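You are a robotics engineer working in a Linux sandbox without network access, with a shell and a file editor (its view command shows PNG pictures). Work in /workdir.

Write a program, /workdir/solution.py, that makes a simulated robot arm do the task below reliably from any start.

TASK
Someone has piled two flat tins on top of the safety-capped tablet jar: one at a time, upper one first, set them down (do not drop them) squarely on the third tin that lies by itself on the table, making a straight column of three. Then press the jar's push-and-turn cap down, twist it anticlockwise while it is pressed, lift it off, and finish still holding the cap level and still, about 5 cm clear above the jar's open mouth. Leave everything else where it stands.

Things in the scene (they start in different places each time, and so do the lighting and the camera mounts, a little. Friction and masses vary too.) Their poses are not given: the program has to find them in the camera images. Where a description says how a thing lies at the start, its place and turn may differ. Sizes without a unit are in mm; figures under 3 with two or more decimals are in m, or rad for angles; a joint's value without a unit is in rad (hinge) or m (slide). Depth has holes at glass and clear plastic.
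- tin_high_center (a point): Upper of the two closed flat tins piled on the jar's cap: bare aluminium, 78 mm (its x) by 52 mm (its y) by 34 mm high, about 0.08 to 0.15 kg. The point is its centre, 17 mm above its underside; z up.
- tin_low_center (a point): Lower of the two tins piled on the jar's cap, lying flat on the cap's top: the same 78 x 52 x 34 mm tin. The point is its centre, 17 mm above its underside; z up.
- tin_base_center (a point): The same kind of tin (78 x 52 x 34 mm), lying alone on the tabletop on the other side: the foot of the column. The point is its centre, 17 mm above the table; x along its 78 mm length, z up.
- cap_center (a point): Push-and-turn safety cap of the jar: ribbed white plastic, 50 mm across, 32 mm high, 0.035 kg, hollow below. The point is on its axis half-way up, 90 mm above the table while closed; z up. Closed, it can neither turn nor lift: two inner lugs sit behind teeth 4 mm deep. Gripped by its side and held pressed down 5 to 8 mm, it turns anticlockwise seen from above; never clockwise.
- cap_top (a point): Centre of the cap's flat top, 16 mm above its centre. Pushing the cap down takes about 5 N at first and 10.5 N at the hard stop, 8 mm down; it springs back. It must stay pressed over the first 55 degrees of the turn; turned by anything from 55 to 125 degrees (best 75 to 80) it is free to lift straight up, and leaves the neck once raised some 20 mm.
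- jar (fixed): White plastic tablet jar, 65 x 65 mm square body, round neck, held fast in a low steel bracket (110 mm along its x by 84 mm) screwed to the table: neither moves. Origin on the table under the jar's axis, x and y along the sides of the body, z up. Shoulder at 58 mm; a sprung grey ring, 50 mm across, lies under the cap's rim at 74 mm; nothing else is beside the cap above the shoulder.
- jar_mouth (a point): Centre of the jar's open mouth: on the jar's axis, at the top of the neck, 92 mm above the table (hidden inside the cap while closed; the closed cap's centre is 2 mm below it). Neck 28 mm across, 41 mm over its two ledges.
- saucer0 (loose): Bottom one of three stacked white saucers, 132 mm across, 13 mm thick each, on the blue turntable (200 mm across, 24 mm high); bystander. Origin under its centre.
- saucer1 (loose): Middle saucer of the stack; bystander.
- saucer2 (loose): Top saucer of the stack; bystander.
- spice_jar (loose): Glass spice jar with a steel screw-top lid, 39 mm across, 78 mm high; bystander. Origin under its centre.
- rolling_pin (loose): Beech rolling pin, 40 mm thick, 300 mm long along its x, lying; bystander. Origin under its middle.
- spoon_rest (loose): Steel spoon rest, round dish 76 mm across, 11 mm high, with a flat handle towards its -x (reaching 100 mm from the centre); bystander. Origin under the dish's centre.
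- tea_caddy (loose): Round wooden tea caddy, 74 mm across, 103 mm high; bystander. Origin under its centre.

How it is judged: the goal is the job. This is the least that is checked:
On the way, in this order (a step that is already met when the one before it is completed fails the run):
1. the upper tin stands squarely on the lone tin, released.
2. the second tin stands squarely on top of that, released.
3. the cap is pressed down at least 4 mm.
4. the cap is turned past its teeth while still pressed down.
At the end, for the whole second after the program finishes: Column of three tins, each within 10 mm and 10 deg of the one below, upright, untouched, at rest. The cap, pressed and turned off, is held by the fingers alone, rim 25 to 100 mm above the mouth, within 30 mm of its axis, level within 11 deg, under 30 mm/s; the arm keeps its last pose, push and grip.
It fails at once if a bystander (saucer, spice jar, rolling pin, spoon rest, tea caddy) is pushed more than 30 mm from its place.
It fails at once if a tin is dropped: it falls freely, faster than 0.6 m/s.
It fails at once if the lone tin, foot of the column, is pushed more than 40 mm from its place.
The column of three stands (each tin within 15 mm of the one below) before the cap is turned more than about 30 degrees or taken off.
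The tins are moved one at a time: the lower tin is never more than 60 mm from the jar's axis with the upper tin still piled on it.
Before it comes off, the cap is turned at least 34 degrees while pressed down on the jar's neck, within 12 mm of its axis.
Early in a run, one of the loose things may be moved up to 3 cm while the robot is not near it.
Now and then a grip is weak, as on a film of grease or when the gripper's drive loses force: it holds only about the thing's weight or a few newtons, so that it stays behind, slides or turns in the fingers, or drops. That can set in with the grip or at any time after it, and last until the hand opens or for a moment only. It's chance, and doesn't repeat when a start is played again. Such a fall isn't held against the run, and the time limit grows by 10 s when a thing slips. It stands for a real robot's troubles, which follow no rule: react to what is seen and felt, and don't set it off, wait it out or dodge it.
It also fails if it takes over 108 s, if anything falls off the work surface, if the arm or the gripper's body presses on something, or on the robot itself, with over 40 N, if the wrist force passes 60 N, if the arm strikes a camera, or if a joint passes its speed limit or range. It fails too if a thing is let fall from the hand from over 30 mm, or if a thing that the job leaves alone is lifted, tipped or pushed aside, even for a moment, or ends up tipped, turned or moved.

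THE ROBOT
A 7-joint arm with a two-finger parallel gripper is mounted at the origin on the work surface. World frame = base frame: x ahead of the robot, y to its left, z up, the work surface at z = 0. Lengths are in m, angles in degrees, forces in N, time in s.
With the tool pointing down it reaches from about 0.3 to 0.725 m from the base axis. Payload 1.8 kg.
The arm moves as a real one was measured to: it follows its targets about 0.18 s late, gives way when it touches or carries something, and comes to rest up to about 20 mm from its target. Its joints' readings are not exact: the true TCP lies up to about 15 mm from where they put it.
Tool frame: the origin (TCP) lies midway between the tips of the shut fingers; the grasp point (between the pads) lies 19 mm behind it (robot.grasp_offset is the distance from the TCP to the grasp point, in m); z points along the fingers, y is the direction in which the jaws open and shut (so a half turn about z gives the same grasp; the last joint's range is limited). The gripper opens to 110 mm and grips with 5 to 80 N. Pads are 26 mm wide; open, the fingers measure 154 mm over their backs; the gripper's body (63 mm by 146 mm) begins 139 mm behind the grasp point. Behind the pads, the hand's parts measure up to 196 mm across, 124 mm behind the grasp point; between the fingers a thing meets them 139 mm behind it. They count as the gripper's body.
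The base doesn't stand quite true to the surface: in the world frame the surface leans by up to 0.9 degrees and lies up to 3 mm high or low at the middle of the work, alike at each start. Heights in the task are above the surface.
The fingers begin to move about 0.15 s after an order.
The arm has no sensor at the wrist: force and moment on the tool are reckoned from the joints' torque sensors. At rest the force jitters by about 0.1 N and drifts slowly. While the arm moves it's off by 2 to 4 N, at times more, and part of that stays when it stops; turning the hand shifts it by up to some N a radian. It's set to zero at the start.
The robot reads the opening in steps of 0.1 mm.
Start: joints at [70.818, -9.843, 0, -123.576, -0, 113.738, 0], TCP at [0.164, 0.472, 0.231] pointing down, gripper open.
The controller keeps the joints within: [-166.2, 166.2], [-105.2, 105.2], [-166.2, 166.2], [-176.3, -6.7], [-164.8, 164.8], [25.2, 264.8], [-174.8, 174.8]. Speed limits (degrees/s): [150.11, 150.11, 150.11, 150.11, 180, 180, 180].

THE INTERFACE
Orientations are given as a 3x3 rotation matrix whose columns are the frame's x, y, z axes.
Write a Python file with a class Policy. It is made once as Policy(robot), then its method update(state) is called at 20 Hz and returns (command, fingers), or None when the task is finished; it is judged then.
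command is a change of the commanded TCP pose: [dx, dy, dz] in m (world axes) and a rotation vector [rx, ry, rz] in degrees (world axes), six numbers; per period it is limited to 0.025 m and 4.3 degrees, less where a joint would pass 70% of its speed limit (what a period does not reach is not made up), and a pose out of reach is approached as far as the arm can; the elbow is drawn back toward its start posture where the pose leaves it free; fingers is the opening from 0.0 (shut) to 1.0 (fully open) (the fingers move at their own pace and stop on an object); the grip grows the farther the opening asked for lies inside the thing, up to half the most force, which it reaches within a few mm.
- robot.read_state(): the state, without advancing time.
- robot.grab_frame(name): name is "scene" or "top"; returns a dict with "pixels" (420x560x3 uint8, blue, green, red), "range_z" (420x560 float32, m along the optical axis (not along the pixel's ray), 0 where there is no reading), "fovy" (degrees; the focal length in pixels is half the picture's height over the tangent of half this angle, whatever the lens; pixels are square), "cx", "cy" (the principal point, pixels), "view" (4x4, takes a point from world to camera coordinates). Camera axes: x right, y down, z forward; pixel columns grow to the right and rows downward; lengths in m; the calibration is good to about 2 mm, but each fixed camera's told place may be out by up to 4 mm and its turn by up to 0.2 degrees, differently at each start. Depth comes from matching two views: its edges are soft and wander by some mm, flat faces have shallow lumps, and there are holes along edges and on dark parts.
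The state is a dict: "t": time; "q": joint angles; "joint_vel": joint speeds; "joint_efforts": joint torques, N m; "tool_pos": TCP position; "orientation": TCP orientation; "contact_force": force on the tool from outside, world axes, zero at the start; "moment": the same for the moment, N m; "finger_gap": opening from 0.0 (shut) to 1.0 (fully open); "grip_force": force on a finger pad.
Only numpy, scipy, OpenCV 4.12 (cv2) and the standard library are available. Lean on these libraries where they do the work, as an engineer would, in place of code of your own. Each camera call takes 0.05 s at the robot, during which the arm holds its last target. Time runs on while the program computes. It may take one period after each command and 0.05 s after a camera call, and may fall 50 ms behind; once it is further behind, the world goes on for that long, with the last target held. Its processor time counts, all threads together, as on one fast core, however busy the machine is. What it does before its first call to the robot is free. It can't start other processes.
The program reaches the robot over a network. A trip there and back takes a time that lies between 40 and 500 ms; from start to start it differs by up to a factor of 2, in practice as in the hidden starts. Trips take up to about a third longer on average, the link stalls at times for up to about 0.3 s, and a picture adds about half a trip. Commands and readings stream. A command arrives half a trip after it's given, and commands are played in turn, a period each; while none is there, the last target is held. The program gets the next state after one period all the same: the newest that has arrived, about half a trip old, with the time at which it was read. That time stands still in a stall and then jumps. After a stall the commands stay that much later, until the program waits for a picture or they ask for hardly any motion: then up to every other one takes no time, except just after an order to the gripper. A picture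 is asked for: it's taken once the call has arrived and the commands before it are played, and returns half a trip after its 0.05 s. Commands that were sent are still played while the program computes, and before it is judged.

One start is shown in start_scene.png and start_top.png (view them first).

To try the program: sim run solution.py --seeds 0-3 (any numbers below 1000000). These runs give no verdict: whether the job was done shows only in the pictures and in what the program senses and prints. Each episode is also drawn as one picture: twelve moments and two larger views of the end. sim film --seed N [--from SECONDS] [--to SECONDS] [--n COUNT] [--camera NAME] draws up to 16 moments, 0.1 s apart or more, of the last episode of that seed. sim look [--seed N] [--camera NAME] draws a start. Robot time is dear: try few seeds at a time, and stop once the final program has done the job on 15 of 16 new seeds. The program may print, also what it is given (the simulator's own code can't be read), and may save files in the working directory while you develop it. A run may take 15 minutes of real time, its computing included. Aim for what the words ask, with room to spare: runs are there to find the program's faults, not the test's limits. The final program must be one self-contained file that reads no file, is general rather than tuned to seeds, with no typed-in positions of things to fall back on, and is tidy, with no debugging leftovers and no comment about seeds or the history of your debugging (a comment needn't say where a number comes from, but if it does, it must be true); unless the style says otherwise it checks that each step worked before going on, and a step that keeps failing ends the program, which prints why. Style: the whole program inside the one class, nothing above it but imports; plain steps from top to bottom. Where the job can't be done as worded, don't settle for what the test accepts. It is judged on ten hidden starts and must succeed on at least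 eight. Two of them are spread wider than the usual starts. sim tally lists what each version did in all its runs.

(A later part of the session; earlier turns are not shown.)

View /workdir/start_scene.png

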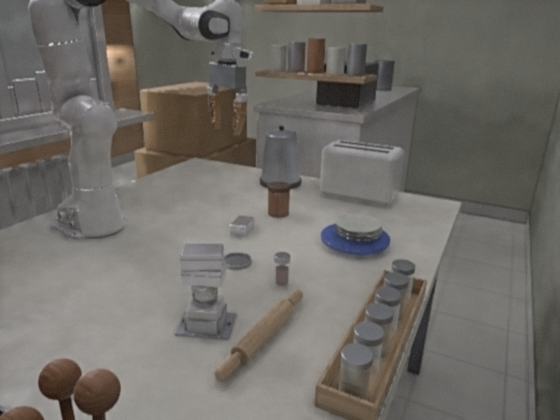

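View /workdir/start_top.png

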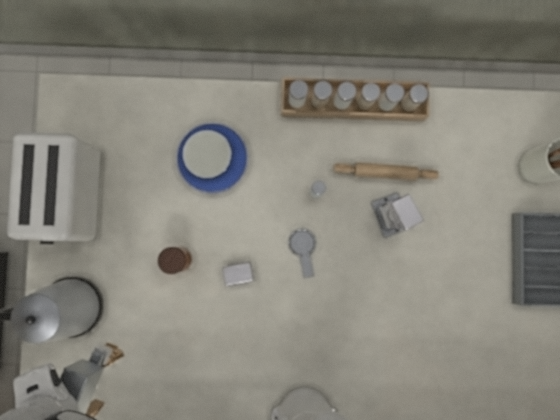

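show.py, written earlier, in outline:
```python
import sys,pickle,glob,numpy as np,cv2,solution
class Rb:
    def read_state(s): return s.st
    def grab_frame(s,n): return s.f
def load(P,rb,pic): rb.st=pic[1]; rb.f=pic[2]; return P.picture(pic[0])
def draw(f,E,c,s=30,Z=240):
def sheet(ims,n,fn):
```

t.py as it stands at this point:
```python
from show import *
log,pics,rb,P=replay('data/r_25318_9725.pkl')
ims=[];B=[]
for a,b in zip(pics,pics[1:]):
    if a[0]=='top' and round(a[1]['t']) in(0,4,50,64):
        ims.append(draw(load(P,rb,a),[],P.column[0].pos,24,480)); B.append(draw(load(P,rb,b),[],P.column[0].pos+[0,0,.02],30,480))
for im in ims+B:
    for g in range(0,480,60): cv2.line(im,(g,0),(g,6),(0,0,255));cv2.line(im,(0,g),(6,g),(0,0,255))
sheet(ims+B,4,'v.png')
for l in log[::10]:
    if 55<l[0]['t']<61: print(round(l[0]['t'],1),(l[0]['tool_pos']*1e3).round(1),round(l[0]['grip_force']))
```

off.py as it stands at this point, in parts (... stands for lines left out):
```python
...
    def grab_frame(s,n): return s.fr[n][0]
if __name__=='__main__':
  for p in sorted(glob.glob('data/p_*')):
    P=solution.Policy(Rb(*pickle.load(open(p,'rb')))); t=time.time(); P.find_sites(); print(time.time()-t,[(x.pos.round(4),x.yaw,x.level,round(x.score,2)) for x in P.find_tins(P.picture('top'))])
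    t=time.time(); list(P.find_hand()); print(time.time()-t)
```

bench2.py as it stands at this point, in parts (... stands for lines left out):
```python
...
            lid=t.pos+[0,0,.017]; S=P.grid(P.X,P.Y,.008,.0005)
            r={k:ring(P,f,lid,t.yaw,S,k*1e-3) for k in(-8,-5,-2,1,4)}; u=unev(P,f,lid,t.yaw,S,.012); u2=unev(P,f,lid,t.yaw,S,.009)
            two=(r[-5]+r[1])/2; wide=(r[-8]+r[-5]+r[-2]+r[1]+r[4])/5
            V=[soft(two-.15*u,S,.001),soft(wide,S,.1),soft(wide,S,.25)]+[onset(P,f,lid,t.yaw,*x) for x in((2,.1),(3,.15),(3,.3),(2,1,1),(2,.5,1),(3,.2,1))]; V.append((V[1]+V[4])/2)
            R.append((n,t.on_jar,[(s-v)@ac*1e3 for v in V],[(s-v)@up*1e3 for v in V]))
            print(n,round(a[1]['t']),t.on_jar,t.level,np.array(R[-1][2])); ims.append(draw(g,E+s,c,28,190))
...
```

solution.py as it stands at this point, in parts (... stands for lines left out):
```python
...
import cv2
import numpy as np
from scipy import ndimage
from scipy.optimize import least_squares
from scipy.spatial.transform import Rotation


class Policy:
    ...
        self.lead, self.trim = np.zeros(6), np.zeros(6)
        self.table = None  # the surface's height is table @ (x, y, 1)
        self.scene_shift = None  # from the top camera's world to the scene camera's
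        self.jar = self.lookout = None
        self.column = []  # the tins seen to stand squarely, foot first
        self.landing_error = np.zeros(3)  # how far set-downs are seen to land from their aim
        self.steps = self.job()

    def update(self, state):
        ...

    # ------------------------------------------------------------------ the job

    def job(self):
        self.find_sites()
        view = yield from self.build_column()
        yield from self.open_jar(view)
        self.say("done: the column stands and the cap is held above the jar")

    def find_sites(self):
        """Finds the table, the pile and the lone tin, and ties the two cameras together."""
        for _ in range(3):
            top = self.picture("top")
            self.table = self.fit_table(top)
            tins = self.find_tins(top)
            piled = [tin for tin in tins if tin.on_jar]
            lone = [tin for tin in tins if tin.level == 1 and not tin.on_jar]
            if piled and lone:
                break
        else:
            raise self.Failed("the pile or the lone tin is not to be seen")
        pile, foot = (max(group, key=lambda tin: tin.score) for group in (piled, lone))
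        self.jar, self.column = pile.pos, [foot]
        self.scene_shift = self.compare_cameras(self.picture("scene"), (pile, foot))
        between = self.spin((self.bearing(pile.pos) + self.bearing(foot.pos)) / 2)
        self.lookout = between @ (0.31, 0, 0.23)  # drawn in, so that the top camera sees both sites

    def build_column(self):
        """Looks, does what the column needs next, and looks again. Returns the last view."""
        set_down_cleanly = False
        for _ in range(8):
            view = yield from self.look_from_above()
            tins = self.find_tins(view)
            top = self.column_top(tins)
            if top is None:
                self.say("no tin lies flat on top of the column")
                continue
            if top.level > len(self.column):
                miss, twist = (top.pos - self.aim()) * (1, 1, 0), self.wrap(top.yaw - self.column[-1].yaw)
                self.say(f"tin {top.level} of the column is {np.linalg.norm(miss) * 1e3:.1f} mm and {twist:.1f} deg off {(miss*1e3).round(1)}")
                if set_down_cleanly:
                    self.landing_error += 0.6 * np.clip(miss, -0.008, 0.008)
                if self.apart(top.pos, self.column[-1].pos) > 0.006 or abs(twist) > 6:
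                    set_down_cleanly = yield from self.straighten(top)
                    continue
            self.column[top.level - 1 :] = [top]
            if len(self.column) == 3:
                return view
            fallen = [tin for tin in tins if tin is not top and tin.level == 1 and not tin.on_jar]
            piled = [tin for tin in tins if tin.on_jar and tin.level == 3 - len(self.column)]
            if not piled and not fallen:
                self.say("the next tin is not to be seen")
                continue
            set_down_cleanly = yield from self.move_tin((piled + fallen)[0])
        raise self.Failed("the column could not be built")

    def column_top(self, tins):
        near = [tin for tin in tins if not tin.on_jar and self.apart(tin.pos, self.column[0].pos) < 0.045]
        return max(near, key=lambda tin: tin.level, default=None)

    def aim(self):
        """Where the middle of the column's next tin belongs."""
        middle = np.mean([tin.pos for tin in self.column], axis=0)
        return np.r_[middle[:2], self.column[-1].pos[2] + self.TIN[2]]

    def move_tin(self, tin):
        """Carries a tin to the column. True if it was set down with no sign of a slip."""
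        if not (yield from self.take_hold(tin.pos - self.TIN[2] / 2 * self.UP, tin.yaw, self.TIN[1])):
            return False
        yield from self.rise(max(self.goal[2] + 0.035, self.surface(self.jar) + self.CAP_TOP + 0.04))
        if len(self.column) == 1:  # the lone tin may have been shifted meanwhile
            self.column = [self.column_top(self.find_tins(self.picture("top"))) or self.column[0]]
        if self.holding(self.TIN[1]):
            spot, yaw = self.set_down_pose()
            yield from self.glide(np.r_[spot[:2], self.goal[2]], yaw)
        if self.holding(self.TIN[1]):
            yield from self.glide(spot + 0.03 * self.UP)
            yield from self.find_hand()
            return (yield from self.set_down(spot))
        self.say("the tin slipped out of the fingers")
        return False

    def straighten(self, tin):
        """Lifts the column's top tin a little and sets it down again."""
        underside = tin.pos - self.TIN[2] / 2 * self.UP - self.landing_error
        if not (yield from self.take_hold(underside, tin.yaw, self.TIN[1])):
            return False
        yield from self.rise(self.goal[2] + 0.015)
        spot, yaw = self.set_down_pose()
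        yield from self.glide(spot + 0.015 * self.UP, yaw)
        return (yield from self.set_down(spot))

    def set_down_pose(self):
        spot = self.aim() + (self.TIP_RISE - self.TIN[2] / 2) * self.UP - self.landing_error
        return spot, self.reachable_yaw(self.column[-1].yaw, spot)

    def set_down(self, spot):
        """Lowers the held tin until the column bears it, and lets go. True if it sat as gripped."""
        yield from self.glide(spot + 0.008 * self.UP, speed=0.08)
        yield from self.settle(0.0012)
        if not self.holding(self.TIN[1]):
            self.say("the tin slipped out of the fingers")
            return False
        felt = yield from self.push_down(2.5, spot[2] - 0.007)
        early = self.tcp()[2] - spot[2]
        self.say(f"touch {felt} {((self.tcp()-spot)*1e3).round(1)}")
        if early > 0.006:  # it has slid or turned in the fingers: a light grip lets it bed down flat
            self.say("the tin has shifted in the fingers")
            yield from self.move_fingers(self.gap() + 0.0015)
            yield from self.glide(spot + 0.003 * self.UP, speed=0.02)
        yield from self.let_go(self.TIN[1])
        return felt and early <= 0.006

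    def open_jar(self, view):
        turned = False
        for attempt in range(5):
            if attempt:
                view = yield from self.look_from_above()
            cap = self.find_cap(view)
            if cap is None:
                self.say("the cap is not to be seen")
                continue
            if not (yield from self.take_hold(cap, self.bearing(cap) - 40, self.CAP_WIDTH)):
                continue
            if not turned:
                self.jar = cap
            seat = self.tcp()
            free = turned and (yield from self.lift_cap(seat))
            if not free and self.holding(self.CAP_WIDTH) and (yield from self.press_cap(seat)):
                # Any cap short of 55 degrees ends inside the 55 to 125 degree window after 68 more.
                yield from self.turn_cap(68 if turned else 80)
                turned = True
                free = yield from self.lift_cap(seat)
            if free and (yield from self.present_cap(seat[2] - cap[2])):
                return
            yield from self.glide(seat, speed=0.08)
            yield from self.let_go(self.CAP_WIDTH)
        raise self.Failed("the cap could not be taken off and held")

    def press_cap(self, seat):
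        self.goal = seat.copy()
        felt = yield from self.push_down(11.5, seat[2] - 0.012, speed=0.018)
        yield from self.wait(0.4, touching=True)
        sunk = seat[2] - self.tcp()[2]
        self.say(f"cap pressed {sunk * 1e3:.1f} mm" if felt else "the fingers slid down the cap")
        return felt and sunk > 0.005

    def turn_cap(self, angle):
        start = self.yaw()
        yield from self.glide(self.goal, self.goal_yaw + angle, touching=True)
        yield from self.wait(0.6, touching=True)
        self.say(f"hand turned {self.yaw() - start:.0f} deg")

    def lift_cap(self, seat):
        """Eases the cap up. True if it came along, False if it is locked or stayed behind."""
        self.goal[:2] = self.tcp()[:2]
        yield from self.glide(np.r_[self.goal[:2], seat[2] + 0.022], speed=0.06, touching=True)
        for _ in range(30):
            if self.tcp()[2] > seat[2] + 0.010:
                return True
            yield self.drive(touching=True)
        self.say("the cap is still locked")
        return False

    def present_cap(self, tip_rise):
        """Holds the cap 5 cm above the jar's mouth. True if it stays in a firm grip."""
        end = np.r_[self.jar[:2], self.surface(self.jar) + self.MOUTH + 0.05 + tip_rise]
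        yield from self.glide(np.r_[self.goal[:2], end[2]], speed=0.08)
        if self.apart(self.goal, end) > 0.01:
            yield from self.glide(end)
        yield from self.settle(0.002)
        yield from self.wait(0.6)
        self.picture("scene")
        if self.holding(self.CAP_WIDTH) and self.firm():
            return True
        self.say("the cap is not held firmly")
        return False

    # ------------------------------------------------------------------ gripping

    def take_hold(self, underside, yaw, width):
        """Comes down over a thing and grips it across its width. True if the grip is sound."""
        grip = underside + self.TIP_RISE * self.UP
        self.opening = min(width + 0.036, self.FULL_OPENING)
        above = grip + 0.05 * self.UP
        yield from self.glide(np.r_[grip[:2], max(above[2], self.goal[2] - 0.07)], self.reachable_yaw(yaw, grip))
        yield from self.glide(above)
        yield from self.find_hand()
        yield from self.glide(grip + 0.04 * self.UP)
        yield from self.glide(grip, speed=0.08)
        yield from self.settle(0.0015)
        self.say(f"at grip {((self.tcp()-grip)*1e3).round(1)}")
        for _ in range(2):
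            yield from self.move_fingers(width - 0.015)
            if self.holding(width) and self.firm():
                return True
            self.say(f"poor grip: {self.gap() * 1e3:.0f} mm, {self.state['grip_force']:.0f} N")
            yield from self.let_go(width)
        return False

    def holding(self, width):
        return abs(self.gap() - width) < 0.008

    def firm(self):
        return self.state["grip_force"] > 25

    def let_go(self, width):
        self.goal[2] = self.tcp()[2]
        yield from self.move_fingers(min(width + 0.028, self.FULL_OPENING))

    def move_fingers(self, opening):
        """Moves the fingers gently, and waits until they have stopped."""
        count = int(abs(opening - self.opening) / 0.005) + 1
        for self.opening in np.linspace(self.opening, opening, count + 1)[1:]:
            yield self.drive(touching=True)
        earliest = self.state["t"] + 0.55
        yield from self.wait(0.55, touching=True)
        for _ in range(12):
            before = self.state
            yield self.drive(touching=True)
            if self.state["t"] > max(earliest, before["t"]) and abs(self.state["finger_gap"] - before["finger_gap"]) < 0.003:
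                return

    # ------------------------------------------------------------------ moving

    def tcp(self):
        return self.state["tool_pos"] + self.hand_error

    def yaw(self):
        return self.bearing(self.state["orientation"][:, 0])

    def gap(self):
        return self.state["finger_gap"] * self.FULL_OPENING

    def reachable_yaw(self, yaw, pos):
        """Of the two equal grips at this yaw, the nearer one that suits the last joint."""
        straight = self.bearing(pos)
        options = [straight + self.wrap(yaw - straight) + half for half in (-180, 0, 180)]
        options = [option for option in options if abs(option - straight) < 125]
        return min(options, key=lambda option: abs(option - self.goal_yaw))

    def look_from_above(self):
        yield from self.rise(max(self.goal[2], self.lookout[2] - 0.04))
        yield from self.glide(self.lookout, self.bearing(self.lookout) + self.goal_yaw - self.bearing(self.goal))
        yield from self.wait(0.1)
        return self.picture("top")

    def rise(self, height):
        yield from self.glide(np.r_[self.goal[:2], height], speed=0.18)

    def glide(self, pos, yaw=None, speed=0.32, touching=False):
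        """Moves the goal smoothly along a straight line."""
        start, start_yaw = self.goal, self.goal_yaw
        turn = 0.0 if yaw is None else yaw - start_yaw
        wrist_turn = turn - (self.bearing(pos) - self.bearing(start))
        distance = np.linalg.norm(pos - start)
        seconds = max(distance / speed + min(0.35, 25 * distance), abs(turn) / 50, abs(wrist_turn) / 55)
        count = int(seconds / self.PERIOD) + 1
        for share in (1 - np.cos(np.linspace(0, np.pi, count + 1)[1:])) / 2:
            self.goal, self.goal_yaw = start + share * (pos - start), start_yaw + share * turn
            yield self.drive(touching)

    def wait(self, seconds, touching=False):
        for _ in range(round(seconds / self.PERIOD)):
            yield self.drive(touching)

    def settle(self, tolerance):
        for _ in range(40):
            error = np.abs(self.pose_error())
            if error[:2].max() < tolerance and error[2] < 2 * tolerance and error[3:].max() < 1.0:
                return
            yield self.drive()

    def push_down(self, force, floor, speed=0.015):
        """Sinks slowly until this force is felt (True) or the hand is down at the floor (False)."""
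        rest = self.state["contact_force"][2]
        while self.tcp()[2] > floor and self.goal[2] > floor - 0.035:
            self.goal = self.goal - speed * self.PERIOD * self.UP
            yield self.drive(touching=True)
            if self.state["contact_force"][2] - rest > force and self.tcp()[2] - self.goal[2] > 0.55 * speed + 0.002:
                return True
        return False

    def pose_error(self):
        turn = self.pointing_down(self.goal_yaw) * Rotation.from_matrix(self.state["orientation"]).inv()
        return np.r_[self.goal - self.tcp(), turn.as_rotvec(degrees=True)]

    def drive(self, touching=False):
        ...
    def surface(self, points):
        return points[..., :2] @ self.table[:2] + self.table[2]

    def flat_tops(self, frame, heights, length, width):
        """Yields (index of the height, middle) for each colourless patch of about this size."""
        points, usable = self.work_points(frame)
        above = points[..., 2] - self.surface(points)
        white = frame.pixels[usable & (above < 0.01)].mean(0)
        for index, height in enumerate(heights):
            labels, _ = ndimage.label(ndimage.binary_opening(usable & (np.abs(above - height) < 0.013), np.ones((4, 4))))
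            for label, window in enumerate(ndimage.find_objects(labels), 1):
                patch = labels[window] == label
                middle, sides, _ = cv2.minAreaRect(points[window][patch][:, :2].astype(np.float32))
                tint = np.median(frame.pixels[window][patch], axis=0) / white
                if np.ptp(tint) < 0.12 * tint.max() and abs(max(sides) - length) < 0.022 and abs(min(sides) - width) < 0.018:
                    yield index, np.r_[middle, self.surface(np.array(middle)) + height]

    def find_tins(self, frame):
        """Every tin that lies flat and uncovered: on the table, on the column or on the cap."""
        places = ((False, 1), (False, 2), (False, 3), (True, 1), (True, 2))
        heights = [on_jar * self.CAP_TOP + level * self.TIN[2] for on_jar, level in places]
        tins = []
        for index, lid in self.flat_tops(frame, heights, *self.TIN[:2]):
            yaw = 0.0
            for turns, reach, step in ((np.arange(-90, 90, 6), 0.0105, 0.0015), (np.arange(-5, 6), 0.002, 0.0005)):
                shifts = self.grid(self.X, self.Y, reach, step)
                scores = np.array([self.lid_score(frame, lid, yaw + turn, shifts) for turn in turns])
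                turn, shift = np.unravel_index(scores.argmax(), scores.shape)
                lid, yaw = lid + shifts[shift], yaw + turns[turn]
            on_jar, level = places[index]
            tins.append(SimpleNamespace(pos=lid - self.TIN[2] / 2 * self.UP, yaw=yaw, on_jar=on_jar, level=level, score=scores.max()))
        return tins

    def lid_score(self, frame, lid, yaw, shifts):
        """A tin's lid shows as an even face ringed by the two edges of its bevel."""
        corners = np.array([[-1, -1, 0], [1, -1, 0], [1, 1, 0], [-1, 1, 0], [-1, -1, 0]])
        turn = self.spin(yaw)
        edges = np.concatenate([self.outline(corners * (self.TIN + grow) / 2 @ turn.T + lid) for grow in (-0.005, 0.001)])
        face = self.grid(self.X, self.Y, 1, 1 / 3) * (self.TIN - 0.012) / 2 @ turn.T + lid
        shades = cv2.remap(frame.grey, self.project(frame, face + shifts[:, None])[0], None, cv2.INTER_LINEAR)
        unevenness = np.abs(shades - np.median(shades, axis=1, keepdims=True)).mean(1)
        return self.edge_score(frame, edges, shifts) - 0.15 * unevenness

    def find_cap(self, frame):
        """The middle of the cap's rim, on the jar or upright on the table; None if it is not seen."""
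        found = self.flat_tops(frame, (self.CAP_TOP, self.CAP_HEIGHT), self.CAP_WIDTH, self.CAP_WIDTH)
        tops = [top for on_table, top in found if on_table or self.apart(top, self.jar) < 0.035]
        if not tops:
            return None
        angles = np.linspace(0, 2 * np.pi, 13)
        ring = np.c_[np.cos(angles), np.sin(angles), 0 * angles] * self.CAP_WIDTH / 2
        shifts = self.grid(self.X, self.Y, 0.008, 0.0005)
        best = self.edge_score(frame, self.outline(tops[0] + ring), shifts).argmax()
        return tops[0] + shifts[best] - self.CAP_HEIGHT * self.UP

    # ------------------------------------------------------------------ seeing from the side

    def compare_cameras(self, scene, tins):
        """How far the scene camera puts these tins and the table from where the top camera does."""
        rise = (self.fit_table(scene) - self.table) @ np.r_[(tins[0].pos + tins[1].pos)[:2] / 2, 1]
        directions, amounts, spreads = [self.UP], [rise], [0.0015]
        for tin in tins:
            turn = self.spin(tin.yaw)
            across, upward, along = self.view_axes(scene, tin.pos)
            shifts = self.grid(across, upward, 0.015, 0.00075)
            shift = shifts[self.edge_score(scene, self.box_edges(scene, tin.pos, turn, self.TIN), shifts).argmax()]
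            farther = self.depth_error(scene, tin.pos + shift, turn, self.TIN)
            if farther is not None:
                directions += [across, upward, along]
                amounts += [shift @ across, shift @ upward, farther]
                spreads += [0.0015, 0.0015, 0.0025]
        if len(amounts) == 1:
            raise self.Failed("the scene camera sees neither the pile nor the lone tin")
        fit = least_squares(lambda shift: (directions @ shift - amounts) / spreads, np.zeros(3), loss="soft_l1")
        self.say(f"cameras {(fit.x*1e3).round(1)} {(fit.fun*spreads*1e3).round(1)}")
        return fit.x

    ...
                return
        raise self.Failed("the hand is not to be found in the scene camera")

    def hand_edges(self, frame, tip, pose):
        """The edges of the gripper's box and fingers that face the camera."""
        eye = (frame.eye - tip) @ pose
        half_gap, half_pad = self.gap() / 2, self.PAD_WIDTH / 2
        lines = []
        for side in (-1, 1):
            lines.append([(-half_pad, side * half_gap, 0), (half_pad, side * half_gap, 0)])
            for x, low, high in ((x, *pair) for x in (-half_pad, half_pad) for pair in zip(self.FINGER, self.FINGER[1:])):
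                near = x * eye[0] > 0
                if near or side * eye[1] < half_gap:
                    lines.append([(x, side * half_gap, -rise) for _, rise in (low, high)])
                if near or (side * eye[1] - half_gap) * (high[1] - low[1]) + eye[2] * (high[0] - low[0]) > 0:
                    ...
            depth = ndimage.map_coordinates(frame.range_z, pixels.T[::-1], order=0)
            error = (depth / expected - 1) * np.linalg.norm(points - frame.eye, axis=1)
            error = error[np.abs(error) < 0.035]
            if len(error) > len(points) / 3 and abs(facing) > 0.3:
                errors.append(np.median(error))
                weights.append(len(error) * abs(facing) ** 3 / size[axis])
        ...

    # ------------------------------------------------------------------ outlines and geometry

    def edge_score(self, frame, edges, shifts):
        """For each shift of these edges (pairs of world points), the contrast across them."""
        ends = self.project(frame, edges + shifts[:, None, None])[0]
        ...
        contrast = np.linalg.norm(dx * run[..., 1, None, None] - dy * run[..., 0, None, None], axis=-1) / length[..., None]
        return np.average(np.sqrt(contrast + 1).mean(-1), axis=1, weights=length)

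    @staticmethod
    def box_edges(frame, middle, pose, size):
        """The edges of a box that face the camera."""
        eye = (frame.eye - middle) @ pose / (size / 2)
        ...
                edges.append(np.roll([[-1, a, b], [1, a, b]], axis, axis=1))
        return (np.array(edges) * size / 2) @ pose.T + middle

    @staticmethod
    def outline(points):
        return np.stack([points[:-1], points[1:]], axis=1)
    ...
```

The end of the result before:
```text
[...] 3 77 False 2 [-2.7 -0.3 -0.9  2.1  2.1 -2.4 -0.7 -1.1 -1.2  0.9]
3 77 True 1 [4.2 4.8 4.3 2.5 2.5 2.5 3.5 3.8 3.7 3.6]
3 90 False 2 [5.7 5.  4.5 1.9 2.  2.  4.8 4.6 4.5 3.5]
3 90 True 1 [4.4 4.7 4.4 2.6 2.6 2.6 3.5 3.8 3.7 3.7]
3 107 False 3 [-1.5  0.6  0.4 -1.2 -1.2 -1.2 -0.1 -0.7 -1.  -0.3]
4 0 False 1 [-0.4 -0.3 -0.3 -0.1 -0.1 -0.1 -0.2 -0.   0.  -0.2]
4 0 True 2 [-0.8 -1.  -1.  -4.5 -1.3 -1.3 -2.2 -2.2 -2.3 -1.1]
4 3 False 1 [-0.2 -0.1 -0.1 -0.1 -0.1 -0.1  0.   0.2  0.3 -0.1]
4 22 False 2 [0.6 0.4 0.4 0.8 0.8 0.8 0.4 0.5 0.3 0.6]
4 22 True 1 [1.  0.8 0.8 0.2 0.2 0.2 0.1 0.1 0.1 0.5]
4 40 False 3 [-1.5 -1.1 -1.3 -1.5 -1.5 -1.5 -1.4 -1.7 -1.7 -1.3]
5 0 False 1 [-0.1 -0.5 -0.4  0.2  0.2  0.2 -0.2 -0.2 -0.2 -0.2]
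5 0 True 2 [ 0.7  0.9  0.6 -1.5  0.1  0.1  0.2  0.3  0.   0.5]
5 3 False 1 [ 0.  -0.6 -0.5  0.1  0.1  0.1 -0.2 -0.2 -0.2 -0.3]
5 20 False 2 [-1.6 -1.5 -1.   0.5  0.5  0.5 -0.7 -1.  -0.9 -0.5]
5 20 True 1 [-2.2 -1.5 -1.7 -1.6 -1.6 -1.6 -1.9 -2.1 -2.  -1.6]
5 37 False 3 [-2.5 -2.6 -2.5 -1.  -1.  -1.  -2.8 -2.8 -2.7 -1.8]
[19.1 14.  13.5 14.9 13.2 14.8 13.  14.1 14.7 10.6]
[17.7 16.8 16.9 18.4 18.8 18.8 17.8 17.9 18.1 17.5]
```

```bash
cd /workdir; cat > dips.py <<'E'
import sys,pickle,numpy as np
for p in sys.argv[1:]:
    log,pics=pickle.load(open(p,'rb')); log=[l for l in log if l[1] is not None]
    t=np.array([l[0]['t'] for l in log]); f=np.array([l[0]['grip_force'] for l in log]); g=np.array([l[0]['finger_gap'] for l in log])*110; c=np.array([l[1][1] for l in log])*110
    ok=np.array([i>20 and c[i-20:i+1].max()<45 and f[i]<35 for i in range(len(t))])
    for i in np.flatnonzero(ok&~np.roll(ok,1)):
        j=i
        while j<len(t)-1 and ok[j]: j+=1
        print(p,t[i].round(1),t[j].round(1),f[i:j].round()[:12],g[i:j].round(1)[:12])
E
python3 dips.py data/r_*; cat > t.py <<'E'
from show import *
ims=[]
for p in sorted(glob.glob('data/r_*')):
    log,pics,rb,P=replay(p)
    if pics[-1][0]!='scene': continue
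    f=load(P,rb,pics[-1]); ims.append(draw(f,[],pics[-1][1]['tool_pos']-[0,0,.02],36,380))
sheet(ims,3,'v.png')
E
python3 t.py >/dev/null
```

View /workdir/v.png

```text
data/r_25318_9725.pkl 83.8 83.9 [15. 11.] [50.3 50.7]
data/r_25318_9726.pkl 28.0 28.2 [14. 12. 12.] [50.8 50.9 50.8]
data/r_25319_9724.pkl 8.6 9.4 [22. 12. 11. 11. 11. 11.] [50.3 51.1 51.1 51.1 51.1 51.1]
```

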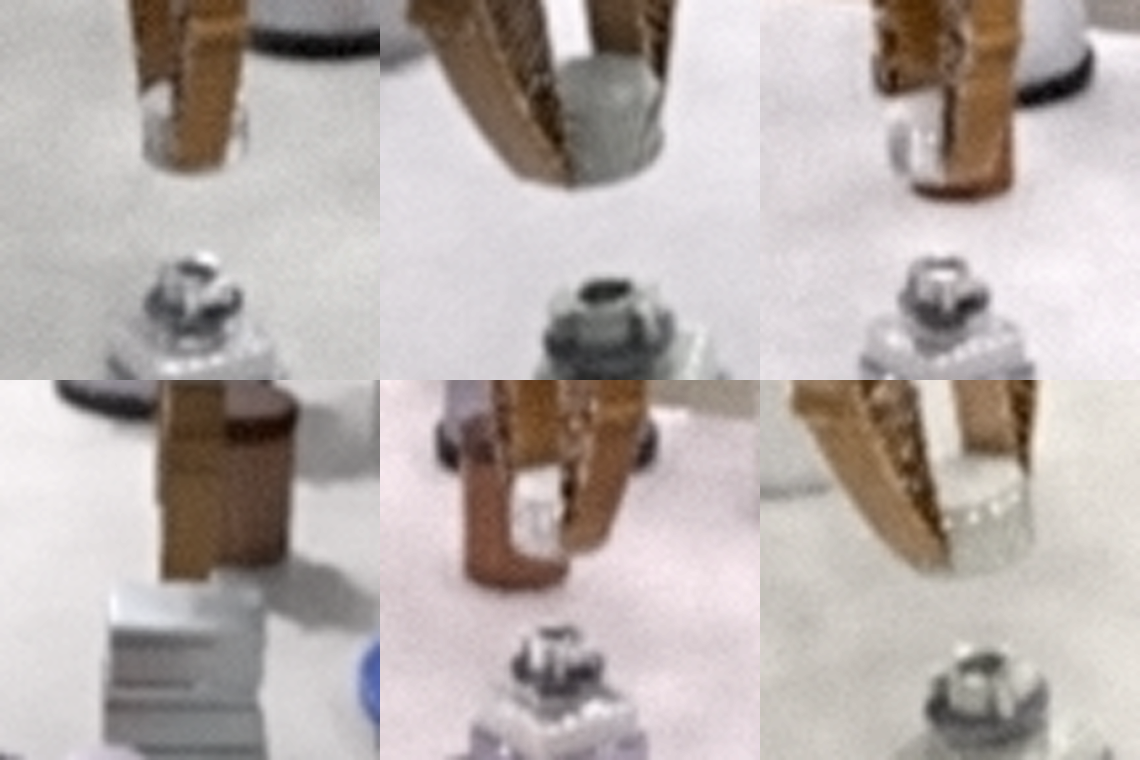

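```bash
cd /workdir; cp solution.py v2.py; python3 - <<'E'
s=open('solution.py').read()
def cut(a,b,new):
    global s
    i=s.index(a); j=s.index(b,i); s=s[:i]+new+s[j:]
def rep(a,b):
    global s
    assert s.count(a)==1,(a,s.count(a)); s=s.replace(a,b)
rep("from scipy.optimize import least_squares\n","from scipy.optimize import least_squares\nfrom scipy.signal import find_peaks\n")
cut("        self.jar = self.lookout = None","        self.steps =","""        self.scene_eye = None
        self.lookout = np.array([0.31, 0, 0.23])  # drawn in, so that the arm hides nothing from the top camera
        self.jar = None
        self.column = []  # the tins seen to stand squarely, foot first
        self.column_hand_error = None
""")
cut("    def job(self):","    # ------------------------------------------------------------------ moving",'''    def job(self):
        yield from self.find_sites()
        yield from self.build_column()
        yield from self.open_jar()
        self.say("done: the column stands and the cap is held above the jar")

    def find_sites(self):
        """Finds the table, the pile and the lone tin, and ties the two cameras together."""
        for attempt in range(3):
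            if attempt:
                yield from self.draw_back(attempt - 1)
            view = self.picture("top")
            self.table = self.fit_table(view)
            tins = self.find_tins(view)
            piled = [tin for tin in tins if tin.on_jar]
            lone = [tin for tin in tins if tin.level == 1 and not tin.on_jar]
            if piled and lone:
                break
        else:
            raise self.Failed("the pile or the lone tin is not to be seen")
        pile, foot = (max(group, key=lambda tin: tin.score) for group in (piled, lone))
        self.jar, self.column = pile.pos, [foot]
        self.compare_cameras(self.picture("scene"), (pile, foot))
        self.lookout = self.spin((self.bearing(pile.pos) + self.bearing(foot.pos)) / 2) @ self.lookout

    def build_column(self):
        """Looks, does what the column needs next, and looks again."""
        set_down_cleanly, straightened = False, 0
        for _ in range(8):
            top, spare = yield from self.survey()
            if top.level > len(self.column):
                below = self.column[-1]
                offset, twist = self.apart(top.pos, below.pos), abs(self.wrap(top.yaw - below.yaw))
                self.say(f"tin {top.level} of the column is {offset * 1e3:.1f} mm and {twist:.0f} deg off the one below {((top.pos-below.pos)*1e3).round(1)}")
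                if set_down_cleanly:
                    self.column_hand_error[:2] += 0.6 * np.clip((top.pos - self.aim())[:2], -0.008, 0.008)
                    set_down_cleanly = False
                if offset > (0.008 if straightened else 0.006) or twist > 6:
                    yield from self.straighten(top)
                    straightened += 1
                    continue
            self.column[top.level - 1 :] = [top]
            if len(self.column) == 3:
                return
            set_down_cleanly, straightened = (yield from self.move_tin(spare)), 0
        raise self.Failed("the column could not be built")

    def survey(self):
        """Returns the column's top tin and the tin to be moved next (None once all are on the column)."""
        for attempt in range(3):
            yield from self.draw_back(attempt)
            self.view, scene = self.picture("top"), self.picture("scene")
            tins = [self.sharpen(tin, scene) for tin in self.find_tins(self.view)]
            top = self.column_top(tins)
            if top is None:
                reason = "no tin lies flat on top of the column"
                continue
            piled = [tin for tin in tins if tin.on_jar and tin.level == 3 - top.level]
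            fallen = [tin for tin in tins if tin is not top and tin.level == 1 and not tin.on_jar]
            if piled or fallen or top.level == 3:
                return top, next(iter(piled + fallen), None)
            reason = "the next tin lies flat neither on the jar nor on the table"
        raise self.Failed(reason)

    def column_top(self, tins):
        near = [tin for tin in tins if not tin.on_jar and self.apart(tin.pos, self.column[0].pos) < 0.045]
        return max(near, key=lambda tin: tin.level, default=None)

    def aim(self):
        """Where the middle of the column's next tin belongs: above the last, leaning to the foot."""
        middle = 0.7 * self.column[-1].pos + 0.3 * self.column[0].pos
        return np.r_[middle[:2], self.column[-1].pos[2] + self.TIN[2]]

    def move_tin(self, tin):
        """Carries a tin to the column. True if it was set down with no sign of a slip."""
        across, width = (0, self.TIN[1]) if tin.on_jar else self.roomiest_grip(tin)
        if not (yield from self.take_hold(tin.pos - self.TIN[2] / 2 * self.UP, tin.yaw + across, width)):
            return False
        origin = self.goal.copy()
        left_on_jar = self.CAP_TOP + (2 - len(self.column)) * self.TIN[2]
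        yield from self.rise(self.surface(self.jar) + left_on_jar + self.TIP_RISE + 0.04)
        yield from self.wait(0.2)
        seen = self.column_top(self.find_tins(self.picture("top")))
        if len(self.column) == 1 and seen and self.apart(seen.pos, self.column[0].pos) > 0.006:
            self.say("the lone tin has been shifted")
            self.column = [seen]
        if not self.still_holding(width):
            return False
        if not self.firm():
            self.say("the grip is weak: putting the tin back")
            yield from self.set_down(origin, width)
            return False

        spot = self.aim() + (self.TIP_RISE - self.TIN[2] / 2) * self.UP
        yaw = self.reachable_yaw(self.column[-1].yaw + across, spot)
        measured = self.column_hand_error is not None
        if measured:
            self.adopt(self.column_hand_error)
        yield from self.glide(np.r_[spot[:2], self.goal[2]], yaw if measured else self.showing_yaw(yaw, spot))
        if not self.still_holding(width):
            return False
        yield from self.glide(spot + 0.045 * self.UP)
        if not measured:
            yield from self.find_hand()
            self.column_hand_error = self.hand_error.copy()
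            yield from self.glide(spot + 0.04 * self.UP, yaw)
        return (yield from self.set_down(spot, width))

    def straighten(self, tin):
        """Lifts the column's top tin a little and sets it down again."""
        underside = tin.pos - self.TIN[2] / 2 * self.UP
        if (yield from self.take_hold(underside, tin.yaw, self.TIN[1], self.column_hand_error)):
            spot = self.aim() + (self.TIP_RISE - self.TIN[2] / 2) * self.UP
            yield from self.rise(spot[2] + 0.018)
            yield from self.glide(spot + 0.018 * self.UP, self.goal_yaw + self.wrap(self.column[-1].yaw - self.goal_yaw))
            yield from self.set_down(spot, self.TIN[1])

    def set_down(self, spot, width):
        """Lowers the held tin until it is borne, and lets go. True if it sat as it was gripped."""
        if not self.still_holding(width):
            return False
        free = self.state["contact_force"][2]
        approach = itertools.chain(self.glide(spot + 0.008 * self.UP, speed=0.08), self.settle(0.0012))
        touched = yield from self.until(approach, lambda: self.state["contact_force"][2] > free + 6)
        if not self.still_holding(width):
            return False
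        touched = touched or (yield from self.push_down(2.5, spot[2] - 0.02))
        self.say(f"touch {touched} {((self.tcp()-spot)*1e3).round(1)}")
        if not self.still_holding(width):
            return False
        if not touched:
            raise self.Failed("nothing bears the tin where it should be set down")
        shifted = self.tcp()[2] > spot[2] + 0.007
        if shifted:
            self.say("the tin has slid or turned in the fingers: bedding it down with a light grip")
            yield from self.move_fingers(width - 0.0002)
            yield from self.glide(spot + 0.003 * self.UP, speed=0.03, touching=True)
            yield from self.wait(0.3, touching=True)
        yield from self.let_go(width)
        return not shifted

    def open_jar(self):
        turned = False
        for attempt in range(6):
            if attempt:
                yield from self.draw_back(attempt - 1)
                self.view = self.picture("top")
            rim = self.find_cap(self.view)
            if rim is None:
                self.say("the cap is not to be seen")
                continue
            if not turned:
                self.jar = rim
            if not (yield from self.take_hold(rim, self.bearing(rim) - 40, self.CAP_WIDTH)):
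                continue
            seat = self.tcp()
            end = np.r_[self.jar[:2], self.surface(self.jar) + self.MOUTH + 0.052 + seat[2] - rim[2]]
            off = turned and (yield from self.lift_cap(end[2]))
            if not off and self.holding(self.CAP_WIDTH) and (yield from self.press_cap(seat)):
                # A cap that stopped short of 55 degrees is within the 55 to 125 after 68 more.
                yield from self.turn_cap(68 if turned else 80)
                turned = True
                off = yield from self.lift_cap(end[2])
            if off and (yield from self.present_cap(end)):
                return
            if off and self.holding(self.CAP_WIDTH):
                yield from self.glide(np.r_[seat[:2], self.goal[2]])
                yield from self.glide(seat + 0.035 * self.UP, speed=0.08)
                yield from self.settle(0.001)
                yield from self.push_down(3, seat[2] - 0.005, speed=0.025)
            yield from self.let_go(self.CAP_WIDTH)
        raise self.Failed("the cap could not be taken off and held")

    def press_cap(self, seat):
        self.goal = seat.copy()
        felt = yield from self.push_down(10.5, seat[2] - 0.012, speed=0.018)
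        yield from self.wait(0.4, touching=True)
        sunk = seat[2] - self.tcp()[2]
        pressed = felt and 0.005 < sunk < 0.013
        self.say(f"cap pressed {sunk * 1e3:.1f} mm" if pressed else f"the press failed: the hand sank {sunk * 1e3:.1f} mm")
        return pressed

    def turn_cap(self, angle):
        start = self.yaw()
        yield from self.glide(self.goal, self.goal_yaw + angle, touching=True)
        yield from self.wait(0.6, touching=True)
        self.say(f"hand turned {self.yaw() - start:.0f} deg")

    def lift_cap(self, height):
        """Draws the cap straight up. True if it came along, False if it is locked or stayed behind."""
        self.goal = np.r_[self.tcp()[:2], self.goal[2]]
        lift = itertools.chain(self.glide(np.r_[self.goal[:2], height], speed=0.05, touching=True), self.wait(0.5, touching=True))
        if (yield from self.until(lift, lambda: self.state["contact_force"][2] < self.free_force - 9)):
            self.say("the cap is still locked")
            self.goal = self.tcp()
            yield from self.wait(0.5, touching=True)
            return False
        return self.still_holding(self.CAP_WIDTH)

    def present_cap(self, end):
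        """Brings the cap to rest above the jar's mouth. True if it stays in a firm grip."""
        yield from self.glide(end, speed=0.15)
        yield from self.settle(0.003)
        yield from self.wait(0.8)
        self.picture("scene")
        if not self.firm():
            self.say("the cap is not held firmly")
        return self.firm() and self.still_holding(self.CAP_WIDTH)

    # ------------------------------------------------------------------ gripping

    def take_hold(self, underside, yaw, width, hand_error=None):
        """Comes down over a thing and grips it across its width. True if the grip is sound."""
        grip = underside + self.TIP_RISE * self.UP
        above, yaw = grip + 0.055 * self.UP, self.reachable_yaw(yaw, grip)
        self.opening = min(width + 0.032, self.FULL_OPENING)
        arrival_yaw = self.showing_yaw(yaw, grip) if hand_error is None else yaw
        yield from self.glide(np.r_[grip[:2], max(above[2], self.lookout[2] - 0.055)], arrival_yaw)
        yield from self.glide(above)
        if hand_error is None:
            yield from self.find_hand()
        else:
            self.adopt(hand_error)
        yield from self.glide(grip + 0.04 * self.UP, yaw)
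        yield from self.wait(0.15)
        free = self.state["contact_force"][2]
        descent = itertools.chain(self.glide(grip, speed=0.08), self.settle(0.0015))
        if (yield from self.until(descent, lambda: self.state["contact_force"][2] > free + 7)):
            self.say("a finger has met something on the way down")
            self.goal = self.tcp()
            return False
        self.say(f"at grip {((self.tcp()-grip)*1e3).round(1)}")
        self.free_force = self.state["contact_force"][2]
        for _ in range(2):
            yield from self.move_fingers(width - 0.015)
            if self.holding(width) and self.firm():
                return True
            self.say(f"poor grip: {self.gap() * 1e3:.0f} mm, {self.state['grip_force']:.0f} N")
            yield from self.let_go(width)
        return False

    def roomiest_grip(self, tin):
        """For a fallen tin: (turn from its length, width) of the grip that keeps the hand clear of other things."""
        points, usable = self.work_points(self.view)
        for across, width, length in ((0, self.TIN[1], self.TIN[0]), (90, self.TIN[0], self.TIN[1])):
            x, y, z = ((points[usable] - tin.pos) @ self.spin(tin.yaw + across)).T
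            x, y, z = np.abs(x), np.abs(y), z + self.TIN[2] / 2 - self.TIP_RISE
            thickness = np.interp(z, *np.transpose(self.FINGER)[::-1])
            in_the_way = (z > 0.004) & (x < self.PAD_WIDTH / 2 + 0.006) & (y < width / 2 + 0.02 + thickness)
            own = (x < length / 2 + 0.008) & (y < width / 2 + 0.008)
            if np.count_nonzero(in_the_way & ~own) < 8:
                return across, width
        raise self.Failed("a fallen tin lies too close to other things to be gripped")

    def holding(self, width):
        return abs(self.gap() - width) < 0.008

    def still_holding(self, width):
        if not self.holding(width):
            self.say("it has slipped out of the fingers")
        return self.holding(width)

    def firm(self):
        return self.state["grip_force"] > 25

    def let_go(self, width):
        self.goal = np.r_[self.goal[:2], self.tcp()[2]]
        yield from self.move_fingers(min(width + 0.028, self.FULL_OPENING))

    def move_fingers(self, opening):
        """Moves the fingers gently, and waits until they have stopped."""
        count = int(abs(opening - self.opening) / 0.005) + 1
        for self.opening in np.linspace(self.opening, opening, count + 1)[1:]:
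            yield self.drive(touching=True)
        earliest = self.state["t"] + 0.55
        yield from self.wait(0.55, touching=True)
        for _ in range(12):
            before = self.state
            yield self.drive(touching=True)
            if self.state["t"] > max(earliest, before["t"]) and abs(self.state["finger_gap"] - before["finger_gap"]) < 0.003:
                return

''')
rep("        self.column_hand_error = None\n","        self.column_hand_error = None\n        self.view = None  # the latest survey from the top camera\n        self.free_force = 0.0  # upward force as read just before the latest grip\n")
cut("    def look_from_above","    def rise(",'''    def showing_yaw(self, yaw, pos):
        """The nearest yaw at which the scene camera does not see the hand edge-on."""
        from_face_on = self.wrap(yaw - self.bearing(pos - self.scene_eye))
        return yaw - from_face_on + np.clip(from_face_on, -55, 55)

    def adopt(self, hand_error):
        """Takes up a new hand_error without moving the arm."""
        self.goal, self.hand_error = self.goal + hand_error - self.hand_error, hand_error.copy()

    def draw_back(self, attempt):
        """Takes the arm out of the top camera's view; on later attempts to one side or the other."""
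        lookout = self.spin((0, 25, -25)[attempt % 3]) @ self.lookout
        yield from self.rise(max(self.goal[2], lookout[2] - 0.03))
        yield from self.glide(lookout, self.goal_yaw + self.bearing(lookout) - self.bearing(self.goal))
        yield from self.wait(0.1)

''')
rep("    def settle(self",'''    @staticmethod
    def until(commands, condition):
        """Plays commands; breaks off and returns True as soon as the condition holds."""
        for command in commands:
            yield command
            if condition():
                return True
        return False

    def settle(self''')
cut("    def flat_tops","    # ------------------------------------------------------------------ seeing from the side",'''    def flat_tops(self, frame, heights, length, width):
        """Yields (index of the height, middle, height as read) for each colourless patch of about this size."""
        points, usable = self.work_points(frame)
        above = points[..., 2] - self.surface(points)
        tint = cv2.blur(frame.pixels, (3, 3)) / frame.pixels[usable & (above < 0.01)].mean(0)
        usable &= np.ptp(tint, axis=2) < 0.13 * tint.max(axis=2)
        for index, height in enumerate(heights):
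            labels, _ = ndimage.label(ndimage.binary_opening(usable & (np.abs(above - height) < 0.014), np.ones((4, 4))))
            for label, window in enumerate(ndimage.find_objects(labels), 1):
                patch = labels[window] == label
                middle, sides, _ = cv2.minAreaRect(points[window][patch][:, :2].astype(np.float32))
                if abs(max(sides) - length) < 0.022 and abs(min(sides) - width) < 0.018:
                    yield index, np.r_[middle, self.surface(np.array(middle)) + height], np.median(above[window][patch])

    def find_tins(self, frame):
        """Every tin that lies flat and uncovered: on the table, on the column or on the cap."""
        places = ((False, 1), (False, 2), (False, 3), (True, 1), (True, 2))
        heights = [on_jar * self.CAP_TOP + level * self.TIN[2] for on_jar, level in places]
        tins = []
        for index, lid, height in self.flat_tops(frame, heights, *self.TIN[:2]):
            if index == 0 and height > heights[0] + 0.004:  # it has fallen onto something low
                lid[2] += height - heights[0]
            yaw = 0.0
            for turns, reach, step in ((np.arange(-90, 90, 6), 0.0105, 0.0015), (np.arange(-5, 6), 0.002, 0.0005)):
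                shifts = self.grid(self.X, self.Y, reach, step)
                scores = np.array([self.lid_score(frame, lid, yaw + turn, shifts) for turn in turns])
                turn, shift = np.unravel_index(scores.argmax(), scores.shape)
                lid, yaw = lid + shifts[shift], yaw + turns[turn]
            pos = self.centre_lid(frame, lid, yaw) - self.TIN[2] / 2 * self.UP
            tins.append(SimpleNamespace(pos=pos, yaw=yaw, on_jar=places[index][0], level=places[index][1], score=scores.max()))
        return tins

    def lid_score(self, frame, lid, yaw, shifts):
        """A tin's lid shows as an even face ringed by the two edges of its bevel."""
        corners = np.array([[-1, -1, 0], [1, -1, 0], [1, 1, 0], [-1, 1, 0], [-1, -1, 0]])
        turn = self.spin(yaw)
        edges = np.concatenate([self.outline(corners * (self.TIN + grow) / 2 @ turn.T + lid) for grow in (-0.005, 0.001)])
        face = self.grid(self.X, self.Y, 1, 1 / 3) * (self.TIN - 0.012) / 2 @ turn.T + lid
        shades = cv2.remap(frame.grey, self.project(frame, face + shifts[:, None])[0], None, cv2.INTER_LINEAR)
        unevenness = np.abs(shades - np.median(shades, axis=1, keepdims=True)).mean(1)
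        return self.edge_score(frame, edges, shifts) - 0.15 * unevenness

    def centre_lid(self, frame, lid, yaw):
        """Places each side of a lid by itself, so that a dark shadow on one side does not pull the middle."""
        turn, outward, shift = self.spin(yaw), np.arange(-0.011, 0.0071, 0.0005), np.zeros(3)
        for axis, side in itertools.product((0, 1), (-1, 1)):
            normal = side * turn[:, axis]
            edge = lid + normal * self.TIN[axis] / 2 + np.outer((-0.4, 0.4), turn[:, 1 - axis]) * self.TIN[1 - axis]
            contrast = self.contrast(frame, edge[None], np.outer(outward, normal))[0].mean((1, 2))
            peaks = find_peaks(contrast, height=max(3, 0.15 * contrast.max()))[0]
            if len(peaks):
                centroid = np.average(outward, weights=np.maximum(contrast - 2, 0))
                shift += normal * ((outward[peaks[0]] + centroid) / 2 + 0.002) / 2  # an edge shows 2 mm inside the side
        return lid + shift

    def find_cap(self, frame):
        """The middle of the cap's rim: on the jar, perched on its neck or on the table. None if not seen."""
        heights = (self.CAP_TOP, self.CAP_TOP + 0.016, self.CAP_HEIGHT)
        found = [
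            (abs(height - heights[index]), top)
            for index, top, height in self.flat_tops(frame, heights, self.CAP_WIDTH, self.CAP_WIDTH)
            if index == 2 or self.apart(top, self.jar) < 0.035
        ]
        if not found:
            return None
        _, top = min(found, key=lambda each: each[0])
        angles = np.linspace(0, 2 * np.pi, 13)
        ring = np.c_[np.cos(angles), np.sin(angles), 0 * angles] * self.CAP_WIDTH / 2
        shifts = self.grid(self.X, self.Y, 0.008, 0.0005)
        return top + shifts[self.edge_score(frame, self.outline(top + ring), shifts).argmax()] - self.CAP_HEIGHT * self.UP

''')
cut("    def compare_cameras","    def hand_edges",'''    def match_tin(self, scene, pos, yaw, reach):
        """How far across, up and along its view the scene camera finds a tin from pos; None if hidden."""
        across, upward, _ = self.view_axes(scene, pos)
        shifts = self.grid(across, upward, reach, 0.0006)
        shift = shifts[self.edge_score(scene, self.box_edges(scene, pos, self.spin(yaw), self.TIN), shifts).argmax()]
        farther = self.depth_error(scene, pos + shift, self.spin(yaw), self.TIN)
        return None if farther is None else (shift @ across, shift @ upward, farther)

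    def compare_cameras(self, scene, tins):
        """Sets scene_shift: how far the scene camera puts these tins and the table from where the top camera does."""
        rise = (self.fit_table(scene) - self.table) @ np.r_[(tins[0].pos + tins[1].pos)[:2] / 2, 1]
        directions, amounts, spreads = [self.UP], [rise], [0.0015]
        for tin in tins:
            match = self.match_tin(scene, tin.pos, tin.yaw, 0.015)
            if match:
                directions += self.view_axes(scene, tin.pos)
                amounts += match
                spreads += (0.0015, 0.002, 0.0025)
        if len(amounts) == 1:
            raise self.Failed("the scene camera sees neither the pile nor the lone tin")
        fit = least_squares(lambda shift: (directions @ shift - amounts) / spreads, np.zeros(3), loss="soft_l1")
        self.say(f"cameras {(fit.x*1e3).round(1)} {(fit.fun*spreads*1e3).round(1)}")
        self.scene_shift, self.scene_eye = fit.x, scene.eye

    def sharpen(self, tin, scene):
        """Corrects a tin's place across the scene camera's view, where that camera is the sharper."""
        match = self.match_tin(scene, tin.pos + self.scene_shift, tin.yaw, 0.0072)
        if match and abs(match[0]) < 0.007:
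            tin.pos = tin.pos + 0.6 * match[0] * self.view_axes(scene, tin.pos)[0]
        return tin

    def find_hand(self):
        """Measures hand_error, by laying the hand's outline over the scene camera's picture."""
        for _ in range(3):
            yield from self.wait(0.4)
            scene = self.picture("scene")
            pose, tip = self.state["orientation"], self.state["tool_pos"] + self.scene_shift
            across, upward, along = self.view_axes(scene, tip)
            for rolls, reach, step in (((0,), 0.021, 0.0015), (np.linspace(-2, 2, 9), 0.005, 0.0005)):
                poses = [Rotation.from_rotvec(along * roll, degrees=True).as_matrix() @ pose for roll in rolls]
                shifts = self.grid(across, upward, reach, step)
                scores = np.array([self.edge_score(scene, self.hand_edges(scene, tip, each), shifts) for each in poses])
                roll, shift = np.unravel_index(scores.argmax(), scores.shape)
                pose, tip = poses[roll], tip + shifts[shift]
                farther = self.depth_error(scene, tip - self.BODY_BACK * pose[:, 2], pose, self.BODY)
                tip = tip + along * (farther or 0)
            error = tip - self.scene_shift - self.state["tool_pos"]
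            self.say(f"hand {(error*1e3).round(1)} {rolls[roll]} {scores.max():.2f}")
            if farther is not None and np.linalg.norm(error) < 0.026:
                self.adopt(error)
                return
        raise self.Failed("the hand is not to be found in the scene camera")

''')
cut("    def edge_score","    @staticmethod\n    def box_edges",'''    def contrast(self, frame, edges, shifts):
        """Contrast across each half of each edge (a pair of world points) at each shift, and the edges' lengths."""
        ends = self.project(frame, edges + shifts[:, None, None])[0]
        run = ends[:, :, 1] - ends[:, :, 0]
        spots = ends[:, :, :1] + run[:, :, None] * np.linspace(0.1, 0.9, 10, dtype=np.float32)[:, None]
        spots = spots.reshape(len(shifts), -1, 2)
        halves = (len(shifts), len(edges), 2, -1, 3)
        dx, dy = (cv2.remap(slope, spots, None, cv2.INTER_LINEAR).reshape(halves).mean(3) for slope in frame.slopes)
        lengths = np.linalg.norm(run, axis=-1) + 1e-6
        crosswise = dx * run[..., 1, None, None] - dy * run[..., 0, None, None]
        return np.linalg.norm(crosswise, axis=-1) / lengths[..., None], lengths

    def edge_score(self, frame, edges, shifts):
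        """For each shift, how well these edges lie on edges in the picture."""
        contrast, lengths = self.contrast(frame, edges, shifts)
        return np.average(np.sqrt(contrast + 1).mean(-1), axis=1, weights=lengths)

''')
rep("""            lines.append([(-half_pad, side * half_gap, 0), (half_pad, side * half_gap, 0)])
""","""            lines.append([(-half_pad, side * half_gap, 0), (half_pad, side * half_gap, 0)])
            root_width, root = self.FINGER[-1]
            lines.append([(np.sign(eye[0]) * half_pad, side * (half_gap + y), -root) for y in (0, root_width)])
""")
rep("len(error) > len(points) / 3","len(error) > 0.4 * len(points)")
open('solution.py','w').write(s)
E
sed -i 's/P.find_sites()/list(P.find_sites())/' show.py off.py; python3 off.py; python3 show.py data/r_25318_9725.pkl data/r_25319_9724.pkl; sed -i 's/V=\[soft(two-.15\*u,S,.001),/V=[np.zeros(3),/' bench2.py; python3 bench2.py | awk '{print $1,$2,$3,$4,$5,$6}' | tail -32
```

```text
  0.0 s  cameras [-2.4  2.8 -5.7] [-0.1 -0.2  2.4  0.4  0.3 -1.7 -0.3]
0.32039642333984375 [(array([0.5291, 0.1575, 0.0148]), np.float64(-52.0), 1, np.float32(3.32)), (array([ 0.399 , -0.2488,  0.1593]), np.float64(-16.0), 2, np.float32(2.85))]
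  0.0 s  hand [-6.8  0.3 -1.9] -0.5 3.48
0.12157559394836426
  0.0 s  cameras [-0.4 -4.3 11.4] [-0.  -0.7 -2.3  0.5  0.7  1.9 -1.4]
0.310046911239624 [(array([ 0.5632, -0.1751,  0.0114]), np.float64(72.0), 1, np.float32(4.72)), (array([0.5037, 0.0787, 0.15  ]), np.float64(-31.0), 2, np.float32(4.5))]
  0.0 s  hand [-2.  -1.6 -7.6] 1.0 3.11
0.11797285079956055
  0.0 s  cameras [-6.7  1.3 -2.9] [-0.8  1.3  3.  -0.7 -1.3 -0.4  0.3]
0.30097389221191406 [(array([ 0.5855, -0.1276,  0.0175]), np.float64(13.0), 1, np.float32(2.91)), (array([0.5248, 0.1527, 0.1555]), np.float64(-12.0), 2, np.float32(3.06))]
  0.0 s  hand [ 1.7 -7.   2.5] 1.5 3.20
0.1245870590209961
  0.0 s  cameras [-0.1 -3.  -1.7] [-0.6  0.2  0.6  1.1  0.   0.3 -2.3]
0.31061410903930664 [(array([0.5633, 0.3022, 0.0106]), np.float64(-82.0), 1, np.float32(2.98)), (array([ 0.4379, -0.2905,  0.1536]), np.float64(21.0), 2, np.float32(2.94))]
  0.0 s  hand [-14.2   4.4   2.7] 2.0 3.69
0.1261885166168213
  0.0 s  cameras [ 5.2 -4.4  5.6] [ 0.1  0.2 -2.4  0.6 -0.2  1.7 -1.1]
0.3108797073364258 [(array([ 0.6123, -0.2062,  0.0157]), np.float64(-92.0), 1, np.float32(4.0)), (array([0.5393, 0.1696, 0.153 ]), np.float64(-10.0), 2, np.float32(3.28))]
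  0.0 s  hand [-13.6  -4.9  -3.9] 2.0 3.13
0.11501336097717285
  0.0 s  cameras [ 3.5 -3.1  5.5] [ 0.1  1.4 -0.8 -2.2 -1.8  0.4  1.3]
0.289825439453125 [(array([0.5688, 0.108 , 0.0086]), np.float64(27.0), 1, np.float32(2.11)), (array([ 0.5128, -0.1856,  0.1508]), np.float64(-17.0), 2, np.float32(3.17))]
  0.0 s  hand [-16.8   0.1 -11.8] 2.0 3.60
0.11347150802612305
  0.0 s  cameras [-0.7 -3.8  5.2] [-0.2 -2.3 -0.1 -0.5  1.9  0.7  1. ]
  5.8 s  hand [ 0.9  6.9 -7.2] 0.0 6.12
 12.4 s  hand [ -7.9   1.4 -22.9] 2.0 4.94
 23.9 s  hand [-4.2 -0.4 -7.3] 0.5 4.57
 39.0 s  hand [ -5.8   2.9 -14.4] 1.0 4.57
 53.1 s  hand [ -6.    1.  -13.2] 1.5 4.38
 66.6 s  hand [ -6.2   1.2 -19.4] 1.5 4.92
 79.7 s  hand [ -5.4   2.1 -14. ] 1.0 4.32
 92.5 s  hand [ 1.8  6.6 -5.9] -0.5 6.02
 99.0 s  hand [ -4.3   1.9 -20.3] 0.5 4.92
109.9 s  hand [ -4.4   2.2 -11.4] 0.5 4.07
  0.0 s  cameras [-1.7  1.7 -5.7] [ 0.2 -0.5  1.9 -1.6  0.4 -2.3  3.3]
  5.4 s  hand [-0.7  6.1  2.3] 0.0 4.07
 12.5 s  hand [-8.8  0.6 -2.7] 1.0 4.06
 22.8 s  hand [ 0.6  6.9 -0.9] -1.0 3.96
 29.6 s  hand [-6.1  3.  -0.2] -0.5 3.97
 39.7 s  hand [0.6 6.2 2. ] -0.5 4.07
 51.0 s  hand [1.5 7.4 0.9] -1.5 4.00
2 29 True 1 [-2.1 0.1
2 54 False 3 [1.1 0.2
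3 0 False 1 [-1.7 -0.4
3 0 True 2 [2.4 3.5
3 4 False 1 [1.8 2.4
3 21 False 2 [0.7 0.9
3 21 True 1 [2.9 4.1
3 36 False 2 [5. 4.4
3 36 True 1 [2.3 4.1
3 50 False 2 [-2.4 -1.2
3 50 True 1 [2.4 4.
3 64 False 2 [1.8 3.
3 64 True 1 [2.3 3.8
3 77 False 2 [ 0.2
3 77 True 1 [2.5 4.1
3 90 False 2 [2.6 3.8
3 90 True 1 [2.8 4.2
3 107 False 3 [-1.2 0.5
4 0 False 1 [0.5 0.5
4 0 True 2 [-0.9 -0.2
4 3 False 1 [0.6 0.7
4 22 False 2 [1.4 1.2
4 22 True 1 [1. 1.6
4 40 False 3 [-0.3 -0.3
5 0 False 1 [-0.3 -0.8
5 0 True 2 [ 0.4
5 3 False 1 [-0.2 -0.9
5 20 False 2 [-0.4 -1.7
5 20 True 1 [-1.8 -1.4
5 37 False 3 [-2.1 -2.8
[12.8 12.4 11. 16.7 14.6 14.6
[17.6 17. 16.9 19. 18.9 18.9
```

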